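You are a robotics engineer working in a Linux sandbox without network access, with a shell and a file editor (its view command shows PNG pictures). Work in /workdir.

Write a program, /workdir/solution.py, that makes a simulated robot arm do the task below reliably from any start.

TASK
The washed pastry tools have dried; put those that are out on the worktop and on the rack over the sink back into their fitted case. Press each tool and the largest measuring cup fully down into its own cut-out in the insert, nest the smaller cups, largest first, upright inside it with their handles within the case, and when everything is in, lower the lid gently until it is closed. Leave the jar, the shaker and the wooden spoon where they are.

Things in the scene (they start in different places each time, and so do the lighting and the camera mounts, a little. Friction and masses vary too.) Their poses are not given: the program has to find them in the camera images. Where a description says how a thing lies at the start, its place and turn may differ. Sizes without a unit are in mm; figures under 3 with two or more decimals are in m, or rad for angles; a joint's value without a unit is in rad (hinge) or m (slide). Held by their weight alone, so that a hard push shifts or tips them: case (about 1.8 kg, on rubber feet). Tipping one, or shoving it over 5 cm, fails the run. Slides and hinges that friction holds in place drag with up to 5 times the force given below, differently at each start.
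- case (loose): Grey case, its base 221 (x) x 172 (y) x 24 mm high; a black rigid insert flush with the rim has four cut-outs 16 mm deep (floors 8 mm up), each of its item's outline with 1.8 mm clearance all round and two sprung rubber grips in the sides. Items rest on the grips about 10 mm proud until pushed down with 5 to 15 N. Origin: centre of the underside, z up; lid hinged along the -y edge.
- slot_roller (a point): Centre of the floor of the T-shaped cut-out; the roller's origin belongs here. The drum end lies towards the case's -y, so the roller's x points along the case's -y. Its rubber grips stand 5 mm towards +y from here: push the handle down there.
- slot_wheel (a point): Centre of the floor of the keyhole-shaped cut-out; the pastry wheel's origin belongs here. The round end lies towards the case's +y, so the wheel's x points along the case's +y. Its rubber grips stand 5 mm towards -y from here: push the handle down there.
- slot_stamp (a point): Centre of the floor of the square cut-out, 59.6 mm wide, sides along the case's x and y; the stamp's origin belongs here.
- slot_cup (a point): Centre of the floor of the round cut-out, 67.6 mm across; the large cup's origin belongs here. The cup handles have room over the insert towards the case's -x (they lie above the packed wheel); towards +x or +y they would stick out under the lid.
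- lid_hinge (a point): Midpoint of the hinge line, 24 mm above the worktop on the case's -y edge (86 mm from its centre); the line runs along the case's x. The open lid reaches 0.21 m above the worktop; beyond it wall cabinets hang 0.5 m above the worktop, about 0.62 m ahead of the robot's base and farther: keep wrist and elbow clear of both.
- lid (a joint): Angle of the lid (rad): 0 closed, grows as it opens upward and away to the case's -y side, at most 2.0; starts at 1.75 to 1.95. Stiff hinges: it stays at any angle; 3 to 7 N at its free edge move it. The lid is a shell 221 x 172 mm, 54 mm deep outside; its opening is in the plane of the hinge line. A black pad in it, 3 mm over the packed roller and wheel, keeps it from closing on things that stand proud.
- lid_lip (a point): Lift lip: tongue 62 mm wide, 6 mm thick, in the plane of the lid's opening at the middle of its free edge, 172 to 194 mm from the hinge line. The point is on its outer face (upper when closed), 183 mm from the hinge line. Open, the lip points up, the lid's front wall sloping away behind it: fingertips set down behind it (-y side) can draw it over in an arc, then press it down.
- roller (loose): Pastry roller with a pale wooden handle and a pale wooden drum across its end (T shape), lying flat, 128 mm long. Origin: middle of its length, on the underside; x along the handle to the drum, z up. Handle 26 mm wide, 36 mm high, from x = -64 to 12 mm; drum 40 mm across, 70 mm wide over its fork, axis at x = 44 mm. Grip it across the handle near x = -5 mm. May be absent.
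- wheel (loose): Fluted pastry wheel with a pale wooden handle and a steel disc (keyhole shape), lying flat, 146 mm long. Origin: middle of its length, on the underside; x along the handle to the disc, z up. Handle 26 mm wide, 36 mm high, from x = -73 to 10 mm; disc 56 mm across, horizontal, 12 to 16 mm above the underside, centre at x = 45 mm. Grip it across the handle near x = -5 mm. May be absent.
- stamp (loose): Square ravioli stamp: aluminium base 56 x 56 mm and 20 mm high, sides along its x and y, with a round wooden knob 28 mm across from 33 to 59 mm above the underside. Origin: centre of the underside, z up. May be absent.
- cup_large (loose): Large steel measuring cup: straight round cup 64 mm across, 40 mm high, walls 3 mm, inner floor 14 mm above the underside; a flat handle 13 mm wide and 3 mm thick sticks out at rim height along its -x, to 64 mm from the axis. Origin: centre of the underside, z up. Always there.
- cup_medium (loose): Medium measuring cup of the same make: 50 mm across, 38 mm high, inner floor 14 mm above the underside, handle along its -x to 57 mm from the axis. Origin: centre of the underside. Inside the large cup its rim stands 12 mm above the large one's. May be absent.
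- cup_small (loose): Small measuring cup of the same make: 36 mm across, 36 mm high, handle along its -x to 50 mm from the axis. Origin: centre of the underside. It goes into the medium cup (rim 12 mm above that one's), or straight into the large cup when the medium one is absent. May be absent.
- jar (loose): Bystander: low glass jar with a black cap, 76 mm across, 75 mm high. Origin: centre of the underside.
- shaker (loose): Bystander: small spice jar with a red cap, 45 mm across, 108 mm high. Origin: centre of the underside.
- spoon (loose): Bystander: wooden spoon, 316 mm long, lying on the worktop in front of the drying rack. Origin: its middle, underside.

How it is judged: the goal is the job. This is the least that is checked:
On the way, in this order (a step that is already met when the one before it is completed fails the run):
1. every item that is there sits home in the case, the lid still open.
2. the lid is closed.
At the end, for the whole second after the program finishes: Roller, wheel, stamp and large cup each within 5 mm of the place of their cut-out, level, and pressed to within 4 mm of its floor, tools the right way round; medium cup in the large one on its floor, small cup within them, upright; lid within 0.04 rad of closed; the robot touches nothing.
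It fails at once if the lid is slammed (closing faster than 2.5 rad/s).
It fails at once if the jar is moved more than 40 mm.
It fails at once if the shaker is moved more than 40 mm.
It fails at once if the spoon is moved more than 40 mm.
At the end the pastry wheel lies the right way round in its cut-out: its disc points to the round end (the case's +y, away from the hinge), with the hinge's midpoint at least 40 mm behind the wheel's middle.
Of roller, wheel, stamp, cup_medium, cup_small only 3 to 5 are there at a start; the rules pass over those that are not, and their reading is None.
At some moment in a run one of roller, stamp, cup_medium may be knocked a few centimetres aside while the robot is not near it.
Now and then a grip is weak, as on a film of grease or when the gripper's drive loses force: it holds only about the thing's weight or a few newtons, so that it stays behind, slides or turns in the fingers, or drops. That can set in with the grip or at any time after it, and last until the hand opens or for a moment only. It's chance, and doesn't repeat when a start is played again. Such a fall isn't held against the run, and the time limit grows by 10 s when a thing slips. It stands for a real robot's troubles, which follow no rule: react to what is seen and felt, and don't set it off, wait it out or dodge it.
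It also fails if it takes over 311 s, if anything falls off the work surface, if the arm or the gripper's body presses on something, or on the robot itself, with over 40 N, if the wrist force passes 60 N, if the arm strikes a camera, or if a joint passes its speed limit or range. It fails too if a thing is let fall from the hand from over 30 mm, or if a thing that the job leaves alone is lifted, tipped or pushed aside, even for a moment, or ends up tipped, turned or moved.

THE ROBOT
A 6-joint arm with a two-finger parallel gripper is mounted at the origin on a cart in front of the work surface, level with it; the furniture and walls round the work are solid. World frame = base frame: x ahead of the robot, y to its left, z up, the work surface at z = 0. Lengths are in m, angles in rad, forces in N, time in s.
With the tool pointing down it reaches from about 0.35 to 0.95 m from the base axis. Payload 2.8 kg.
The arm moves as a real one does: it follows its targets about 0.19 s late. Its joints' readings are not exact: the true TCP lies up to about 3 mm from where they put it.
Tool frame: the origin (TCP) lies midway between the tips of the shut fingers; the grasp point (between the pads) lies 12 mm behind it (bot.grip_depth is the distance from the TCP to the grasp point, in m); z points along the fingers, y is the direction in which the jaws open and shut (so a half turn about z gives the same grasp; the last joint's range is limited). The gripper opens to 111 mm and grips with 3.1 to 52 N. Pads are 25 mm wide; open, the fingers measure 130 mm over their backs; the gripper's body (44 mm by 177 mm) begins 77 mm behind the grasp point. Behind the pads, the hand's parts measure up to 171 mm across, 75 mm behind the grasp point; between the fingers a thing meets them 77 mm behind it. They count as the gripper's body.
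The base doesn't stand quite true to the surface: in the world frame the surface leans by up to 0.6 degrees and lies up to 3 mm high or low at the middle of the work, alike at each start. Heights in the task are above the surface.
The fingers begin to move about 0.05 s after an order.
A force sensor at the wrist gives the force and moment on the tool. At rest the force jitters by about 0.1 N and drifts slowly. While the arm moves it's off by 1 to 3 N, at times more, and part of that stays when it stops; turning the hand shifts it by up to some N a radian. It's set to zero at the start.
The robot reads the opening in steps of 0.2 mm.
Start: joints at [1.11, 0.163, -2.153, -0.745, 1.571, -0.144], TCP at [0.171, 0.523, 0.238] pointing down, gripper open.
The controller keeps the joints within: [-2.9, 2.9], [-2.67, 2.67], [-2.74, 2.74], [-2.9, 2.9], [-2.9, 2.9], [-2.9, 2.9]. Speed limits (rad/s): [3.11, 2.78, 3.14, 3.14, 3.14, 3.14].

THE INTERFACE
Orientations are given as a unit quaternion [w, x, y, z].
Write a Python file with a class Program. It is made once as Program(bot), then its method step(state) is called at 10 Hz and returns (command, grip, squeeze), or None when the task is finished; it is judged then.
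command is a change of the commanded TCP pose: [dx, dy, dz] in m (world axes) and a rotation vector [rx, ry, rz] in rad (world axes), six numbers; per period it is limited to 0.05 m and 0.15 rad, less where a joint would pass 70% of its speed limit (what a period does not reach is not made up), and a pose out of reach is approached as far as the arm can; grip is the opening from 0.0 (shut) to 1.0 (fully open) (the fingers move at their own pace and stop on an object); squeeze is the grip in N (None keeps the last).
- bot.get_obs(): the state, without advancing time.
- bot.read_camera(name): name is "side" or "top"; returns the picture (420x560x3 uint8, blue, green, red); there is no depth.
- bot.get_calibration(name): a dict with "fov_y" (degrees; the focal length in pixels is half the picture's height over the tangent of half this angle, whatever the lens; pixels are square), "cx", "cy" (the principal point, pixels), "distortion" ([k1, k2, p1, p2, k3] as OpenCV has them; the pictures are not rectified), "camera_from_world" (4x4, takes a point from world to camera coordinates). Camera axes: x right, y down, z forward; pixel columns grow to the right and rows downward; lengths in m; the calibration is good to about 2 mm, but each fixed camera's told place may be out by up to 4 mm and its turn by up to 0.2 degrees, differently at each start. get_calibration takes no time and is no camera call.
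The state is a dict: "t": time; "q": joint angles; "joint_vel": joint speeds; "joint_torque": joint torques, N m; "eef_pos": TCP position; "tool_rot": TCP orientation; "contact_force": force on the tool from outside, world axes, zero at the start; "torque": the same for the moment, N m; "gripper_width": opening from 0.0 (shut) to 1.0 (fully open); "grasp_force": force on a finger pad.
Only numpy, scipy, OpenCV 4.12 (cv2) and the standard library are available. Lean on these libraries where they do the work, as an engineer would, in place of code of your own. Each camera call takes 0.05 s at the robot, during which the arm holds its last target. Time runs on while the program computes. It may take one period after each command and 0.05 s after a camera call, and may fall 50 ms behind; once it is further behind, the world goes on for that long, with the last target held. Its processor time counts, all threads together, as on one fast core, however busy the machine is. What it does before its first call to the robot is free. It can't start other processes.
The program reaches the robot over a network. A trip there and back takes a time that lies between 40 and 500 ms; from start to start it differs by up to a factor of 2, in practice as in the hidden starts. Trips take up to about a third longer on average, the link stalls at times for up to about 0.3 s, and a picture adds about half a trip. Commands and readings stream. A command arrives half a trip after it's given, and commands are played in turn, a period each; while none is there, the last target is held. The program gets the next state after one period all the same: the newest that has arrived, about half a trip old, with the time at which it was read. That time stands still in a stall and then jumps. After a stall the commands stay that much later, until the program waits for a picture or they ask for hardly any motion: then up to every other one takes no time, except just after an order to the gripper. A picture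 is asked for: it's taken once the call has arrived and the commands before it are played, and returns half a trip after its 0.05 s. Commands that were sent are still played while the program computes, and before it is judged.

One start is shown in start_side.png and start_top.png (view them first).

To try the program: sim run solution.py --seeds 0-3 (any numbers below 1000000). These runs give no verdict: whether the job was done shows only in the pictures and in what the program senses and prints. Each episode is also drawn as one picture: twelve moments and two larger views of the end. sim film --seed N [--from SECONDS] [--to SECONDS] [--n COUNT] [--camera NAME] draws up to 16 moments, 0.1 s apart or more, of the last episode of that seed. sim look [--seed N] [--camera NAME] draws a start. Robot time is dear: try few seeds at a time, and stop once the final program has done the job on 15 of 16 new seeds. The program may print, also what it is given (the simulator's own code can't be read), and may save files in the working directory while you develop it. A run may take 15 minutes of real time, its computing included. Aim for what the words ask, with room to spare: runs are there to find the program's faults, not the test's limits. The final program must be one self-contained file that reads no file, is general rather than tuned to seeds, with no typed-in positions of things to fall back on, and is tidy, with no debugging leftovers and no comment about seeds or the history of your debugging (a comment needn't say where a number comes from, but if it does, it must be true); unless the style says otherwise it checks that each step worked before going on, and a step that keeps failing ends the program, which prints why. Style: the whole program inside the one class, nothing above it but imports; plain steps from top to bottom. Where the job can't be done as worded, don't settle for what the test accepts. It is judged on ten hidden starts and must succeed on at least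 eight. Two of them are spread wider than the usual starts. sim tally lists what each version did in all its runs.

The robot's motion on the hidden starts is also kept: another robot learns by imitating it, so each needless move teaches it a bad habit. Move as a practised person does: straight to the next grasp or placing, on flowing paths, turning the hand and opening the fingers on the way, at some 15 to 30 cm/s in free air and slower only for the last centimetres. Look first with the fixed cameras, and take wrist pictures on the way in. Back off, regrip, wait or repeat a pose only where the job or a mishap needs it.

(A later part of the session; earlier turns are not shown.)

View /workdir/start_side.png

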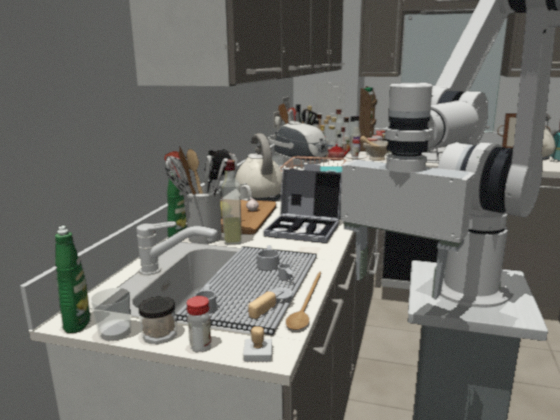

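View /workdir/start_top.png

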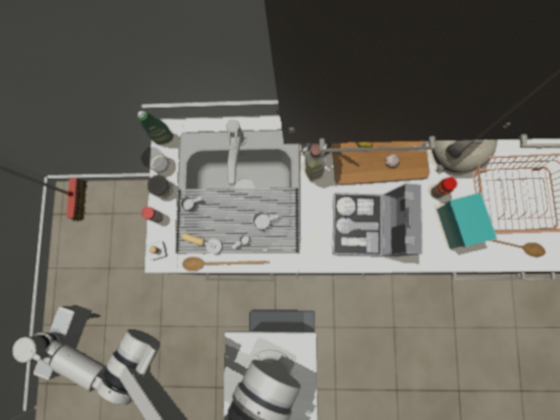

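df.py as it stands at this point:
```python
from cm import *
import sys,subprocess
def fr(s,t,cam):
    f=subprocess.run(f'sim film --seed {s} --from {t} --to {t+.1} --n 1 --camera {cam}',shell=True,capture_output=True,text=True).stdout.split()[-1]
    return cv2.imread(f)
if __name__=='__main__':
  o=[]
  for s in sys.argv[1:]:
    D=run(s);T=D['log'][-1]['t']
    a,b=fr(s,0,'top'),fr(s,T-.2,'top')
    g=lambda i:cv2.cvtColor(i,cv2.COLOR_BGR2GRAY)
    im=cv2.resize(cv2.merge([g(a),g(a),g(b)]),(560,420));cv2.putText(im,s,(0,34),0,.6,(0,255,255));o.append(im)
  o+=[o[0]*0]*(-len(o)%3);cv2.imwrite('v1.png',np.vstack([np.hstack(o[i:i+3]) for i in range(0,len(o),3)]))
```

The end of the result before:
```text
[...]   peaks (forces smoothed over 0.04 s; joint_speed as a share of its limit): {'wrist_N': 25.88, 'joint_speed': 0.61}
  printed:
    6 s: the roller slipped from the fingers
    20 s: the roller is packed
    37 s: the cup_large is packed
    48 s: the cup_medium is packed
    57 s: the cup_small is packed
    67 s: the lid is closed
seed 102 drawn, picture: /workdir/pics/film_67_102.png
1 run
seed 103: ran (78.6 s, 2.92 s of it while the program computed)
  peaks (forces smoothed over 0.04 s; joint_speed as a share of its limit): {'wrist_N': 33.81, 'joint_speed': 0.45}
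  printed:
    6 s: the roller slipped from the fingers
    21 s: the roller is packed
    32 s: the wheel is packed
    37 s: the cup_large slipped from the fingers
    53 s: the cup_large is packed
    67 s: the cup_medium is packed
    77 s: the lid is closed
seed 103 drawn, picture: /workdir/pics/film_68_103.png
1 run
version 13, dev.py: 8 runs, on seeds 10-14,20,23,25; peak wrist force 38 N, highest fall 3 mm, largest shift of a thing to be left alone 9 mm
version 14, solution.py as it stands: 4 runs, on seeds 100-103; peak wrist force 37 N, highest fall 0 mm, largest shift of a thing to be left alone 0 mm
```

```bash
cd /workdir && cat > ck2.py <<'E'
from df import *
import re
cal=load(0)['cal'];rows=[]
def cr(im,cam,p,w,h,W,H):
    k=im.shape[0]/420;m=proj(cal[cam],p)*k
    return cv2.resize(cv2.getRectSubPix(im,(int(w*k),int(h*k)),tuple(m)),(W,H),interpolation=cv2.INTER_CUBIC)
for s in sys.argv[1:]:
    x=open(f'out/{s}.txt').read();t=float(re.findall(r'(\d+) s: the \w+ is packed',x)[-1])+2.9;T=float(re.findall(r'\(([\d.]+) s',x)[0])
    r=[cr(fr(s,0,'top'),'top',[.54,.18,0],140,110,382,300),cr(fr(s,t,'top'),'top',[.5,-.27,.03],100,100,300,300),cr(fr(s,t,'side'),'side',[.5,-.27,.04],110,83,400,300),cr(fr(s,T-.2,'side'),'side',[.52,.1,.04],260,156,500,300),cr(fr(s,T-.2,'side'),'side',[.5,-.27,.04],110,83,400,300)]
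    rows.append(np.hstack(r));cv2.putText(rows[-1],s,(0,20),0,.7,(0,255,255),2)
cv2.imwrite('v1.png',np.vstack(rows))
E
python3 ck2.py 100 101 102 103
```

View /workdir/v1.png

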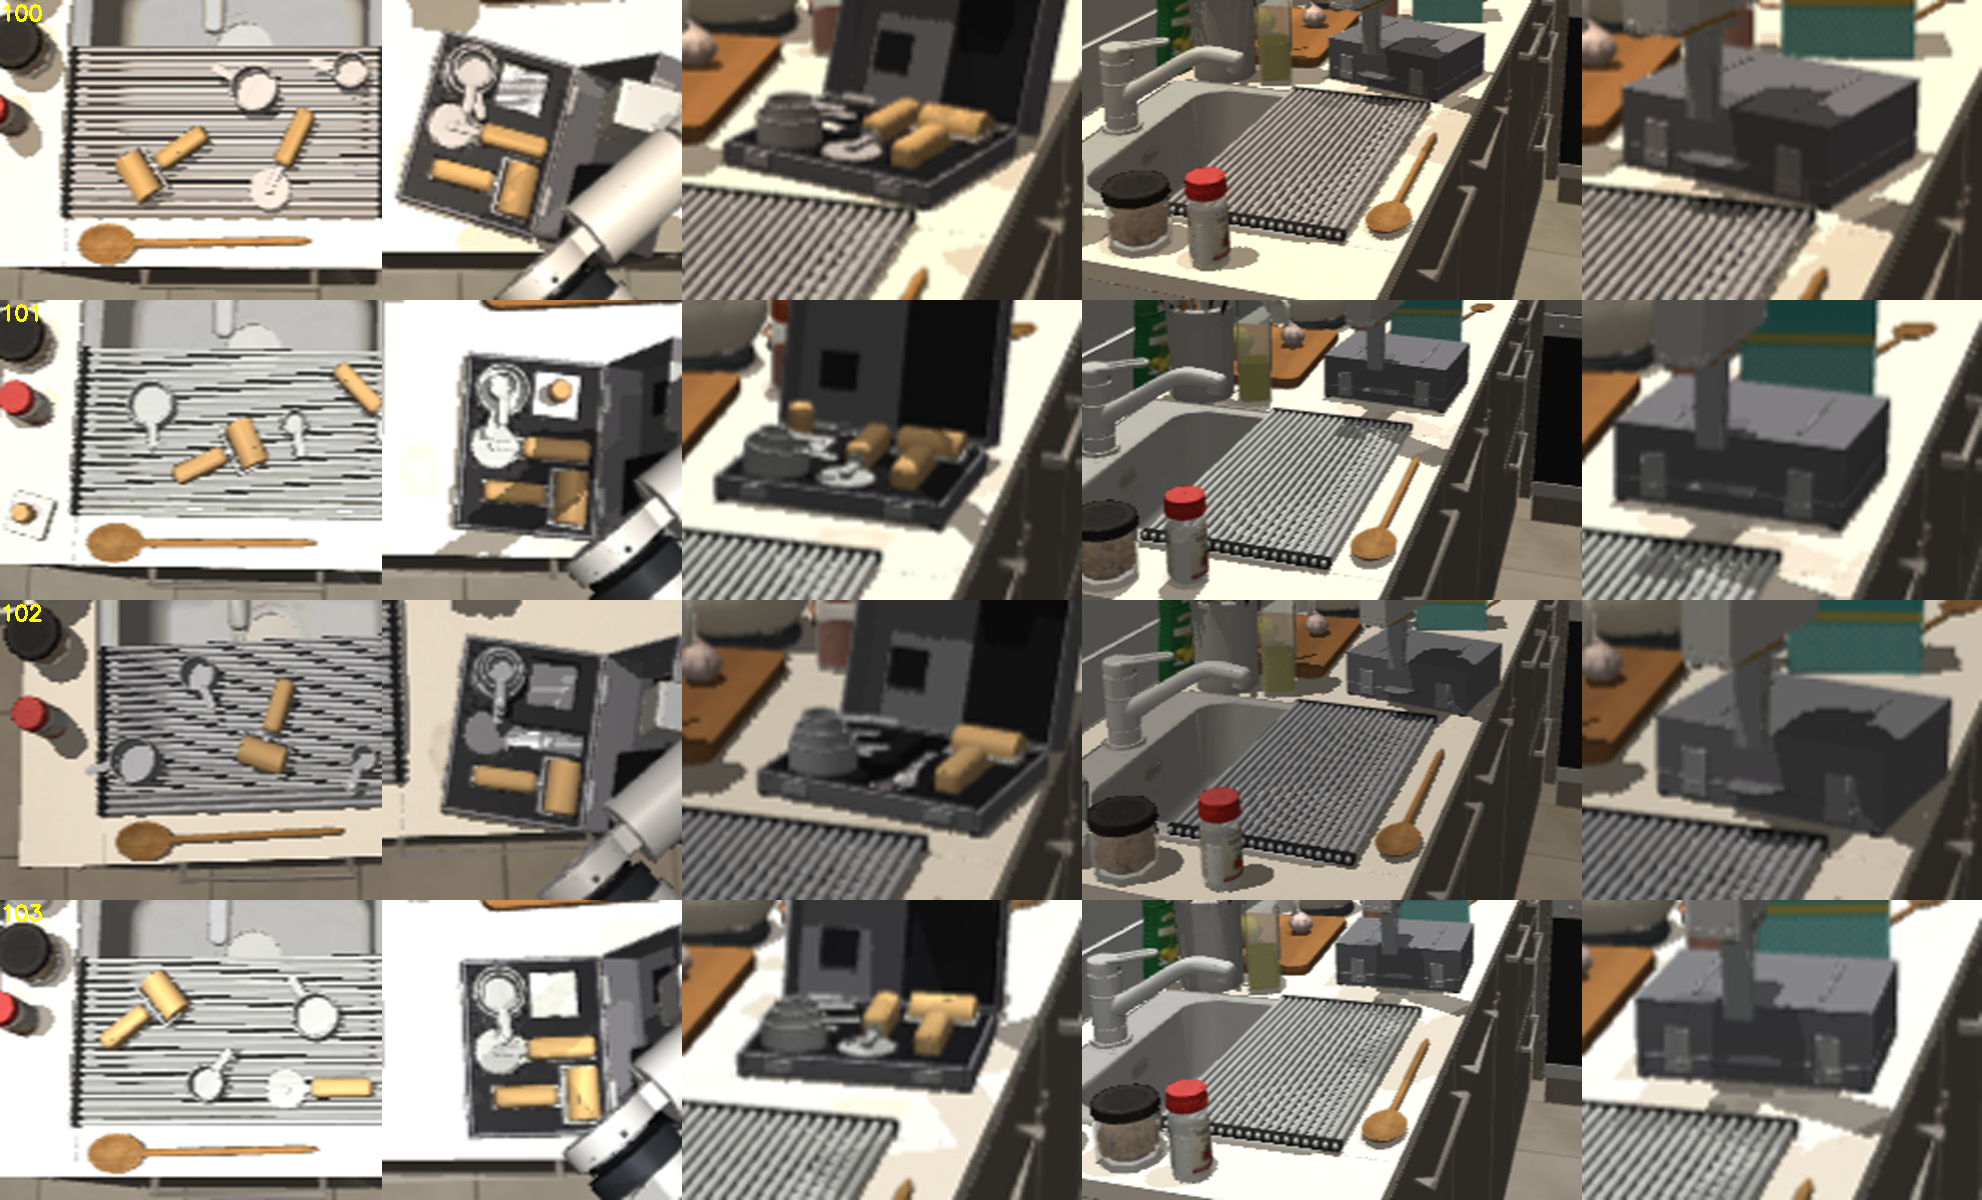

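```bash
cd /workdir && cat > zf.py <<'E'
from df import *
cal=load(0)['cal'];s=sys.argv[1];p=eval(sys.argv[2]);w=int(sys.argv[3]);o=[]
for t in map(float,sys.argv[4:]):
    r=[]
    for cam in ('top','side'):
        a=fr(s,t,cam);k=a.shape[0]/420
        r.append(cv2.resize(cv2.getRectSubPix(a,(int(w*k),int(w*k)),tuple(proj(cal[cam],p)*k)),(320,320),interpolation=cv2.INTER_CUBIC))
    im=np.hstack(r);cv2.putText(im,str(t),(0,24),0,.6,(0,255,255),2);o.append(im)
o+=[o[0]*0]*(-len(o)%3);cv2.imwrite('v.png',np.vstack([np.hstack(o[i:i+3]) for i in range(0,len(o),3)]))
E
python3 zf.py 101 [.56,-.24,.05] 60 62.5 63.5 64.5 65.5 66.2 67.5 69 70 72.5
for s in 104 105 106 107; do sim run solution.py --seeds $s > out/$s.txt; grep -v 'drawn\|^1 run\|printed' out/$s.txt; done; sim tally | tail -1;python3 ck2.py 104 105 106 107
```

View /workdir/v.png

View /workdir/v1.png

```text
seed 104: ran (39.72 s, 2.23 s of it while the program computed)
  peaks (forces smoothed over 0.04 s; joint_speed as a share of its limit): {'wrist_N': 36.71, 'joint_speed': 0.43}
    4 s: the fingers missed the stamp
    10 s: the fingers missed the stamp
    17 s: the fingers missed the stamp
    23 s: the fingers missed the stamp
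    29 s: the fingers missed the stamp
    36 s: the fingers missed the stamp
    38 s: stopped, the stamp could not be packed in six tries
seed 105: ran (75.22 s, 1.98 s of it while the program computed)
  peaks (forces smoothed over 0.04 s; joint_speed as a share of its limit): {'wrist_N': 35.42, 'joint_speed': 0.57}
    15 s: the stamp is packed
    28 s: the wheel is packed
    42 s: the cup_large is packed
    53 s: the cup_medium is packed
    64 s: the cup_small is packed
    74 s: the lid is closed
seed 106: ran (90.58 s, 2.65 s of it while the program computed)
  peaks (forces smoothed over 0.04 s; joint_speed as a share of its limit): {'wrist_N': 28.4, 'joint_speed': 0.45}
    16 s: the stamp is packed
    29 s: the roller is packed
    42 s: the wheel is packed
    58 s: the cup_large is packed
    70 s: the cup_medium is packed
    80 s: the cup_small is packed
    89 s: the lid is closed
seed 107: ran (102.72 s, 2.86 s of it while the program computed)
  peaks (forces smoothed over 0.04 s; joint_speed as a share of its limit): {'wrist_N': 42.47, 'joint_speed': 0.32}
    15 s: the stamp is packed
    26 s: the roller did not seat firmly
    34 s: the roller is packed
    40 s: the wheel slipped from the fingers
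    54 s: the wheel is packed
    67 s: the cup_large is packed
    79 s: the cup_medium is packed
    91 s: the cup_small is packed
    101 s: the lid is closed
version 14, solution.py as it stands: 8 runs, on seeds 100-107; peak wrist force 42 N, highest fall 0 mm, largest shift of a thing to be left alone 0 mm
Traceback (most recent call last):
  File "/workdir/ck2.py", line 8, in <module>
    x=open(f'out/{s}.txt').read();t=float(re.findall(r'(\d+) s: the \w+ is packed',x)[-1])+2.9;T=float(re.findall(r'\(([\d.]+) s',x)[0])
                                          ~~~~~~~~~~~~~~~~~~~~~~~~~~~~~~~~~~~~~~~~~~~^^^^
IndexError: list index out of range
```

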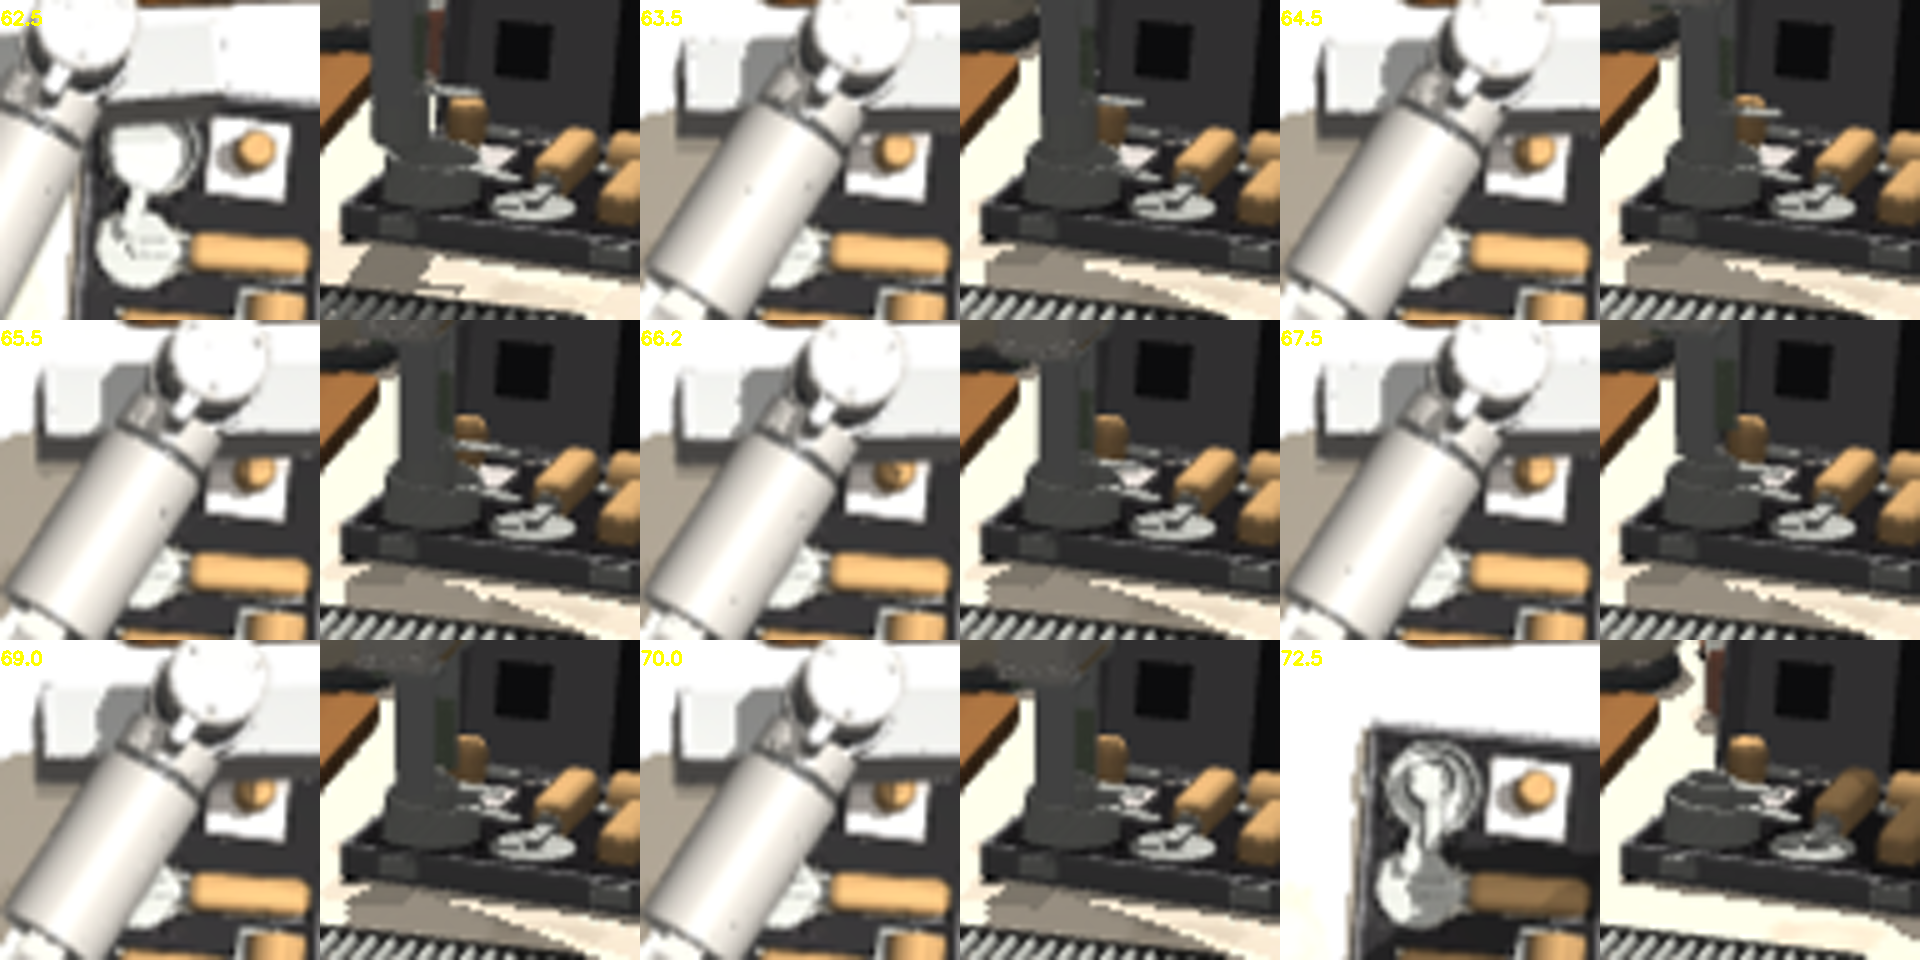

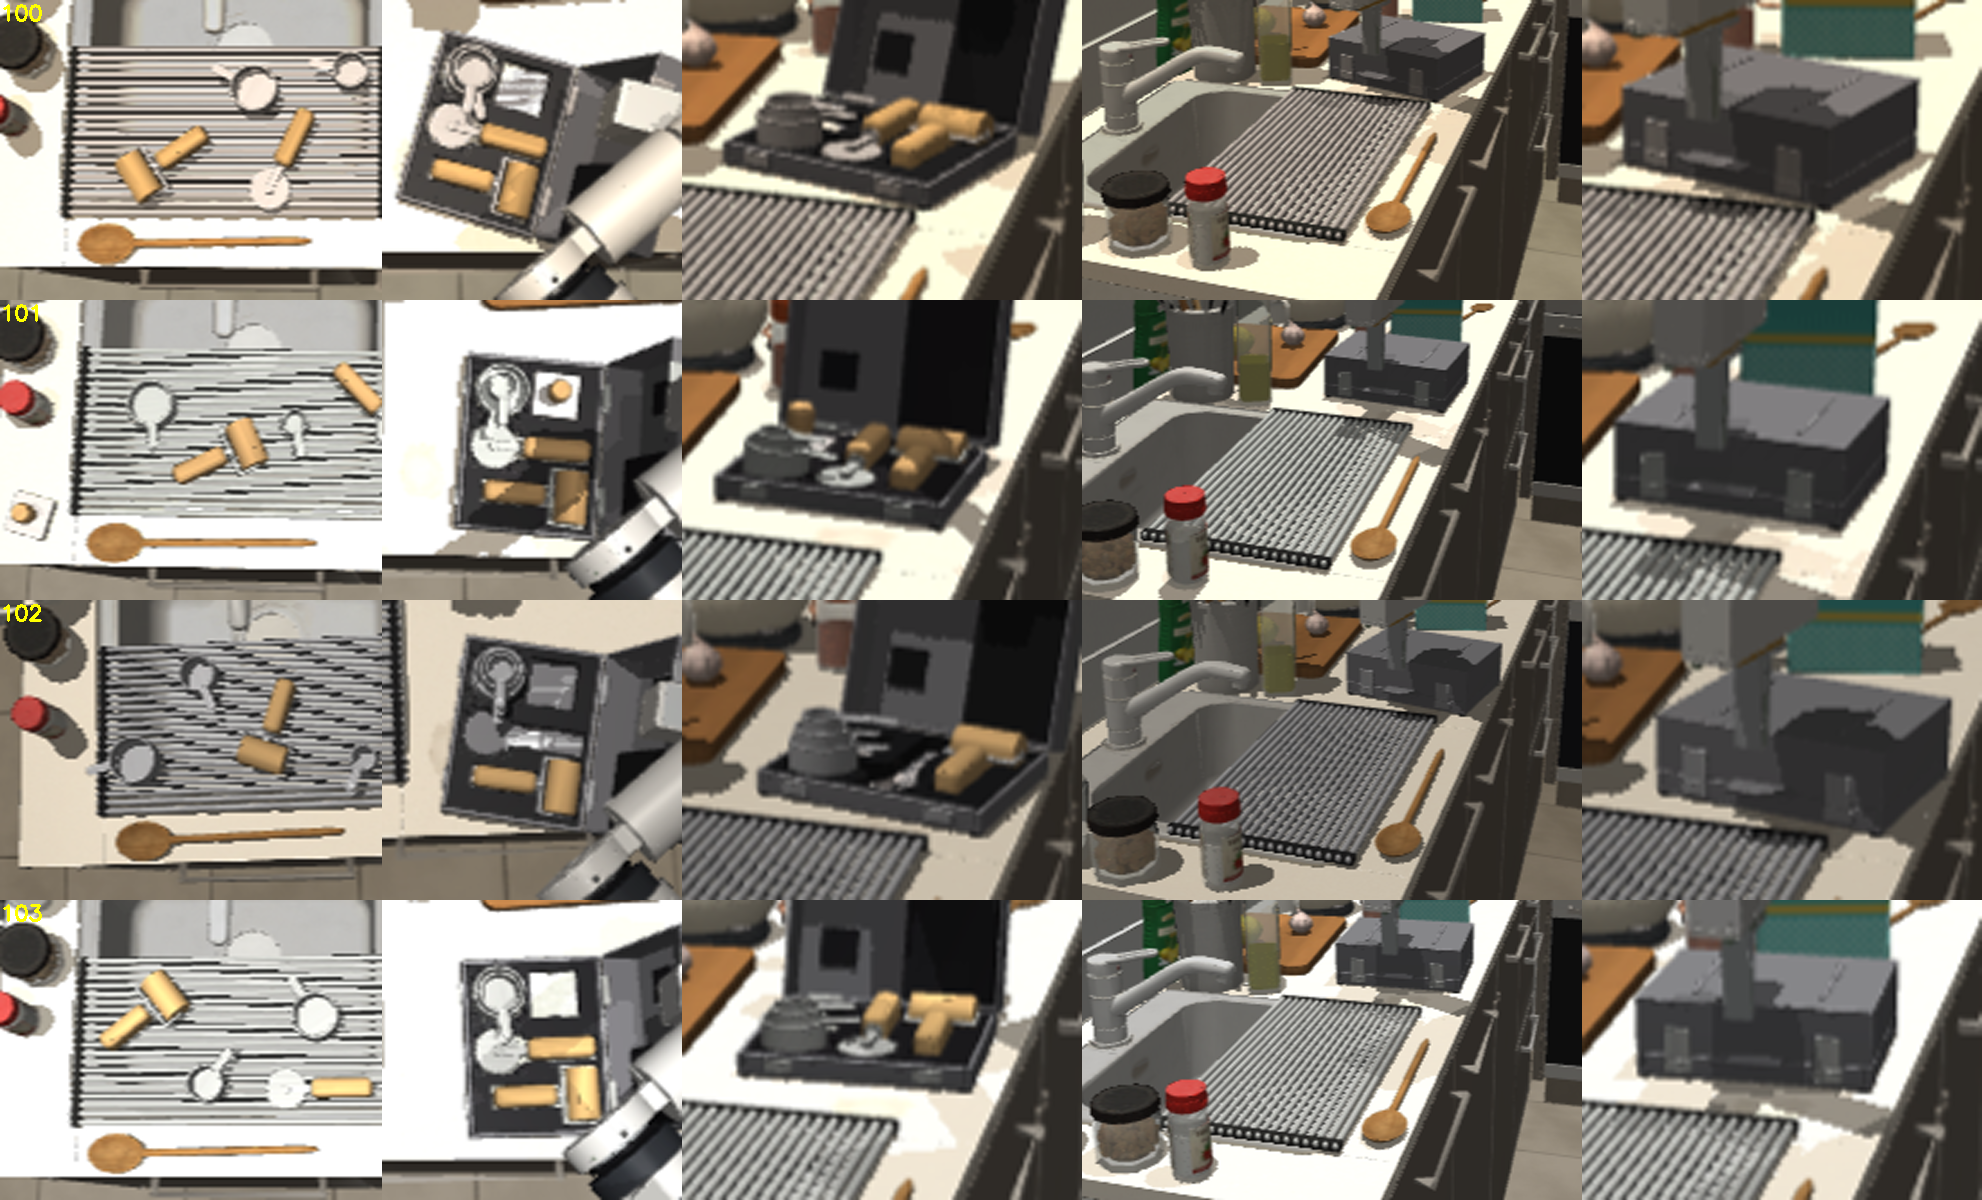

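```bash
cd /workdir && python3 ck2.py 105 106 107; python3 zf.py 104 [.5,.25,.05] 150 0 3.5 4.3 7 9.5 16.5
```

View /workdir/v.png

View /workdir/v1.png

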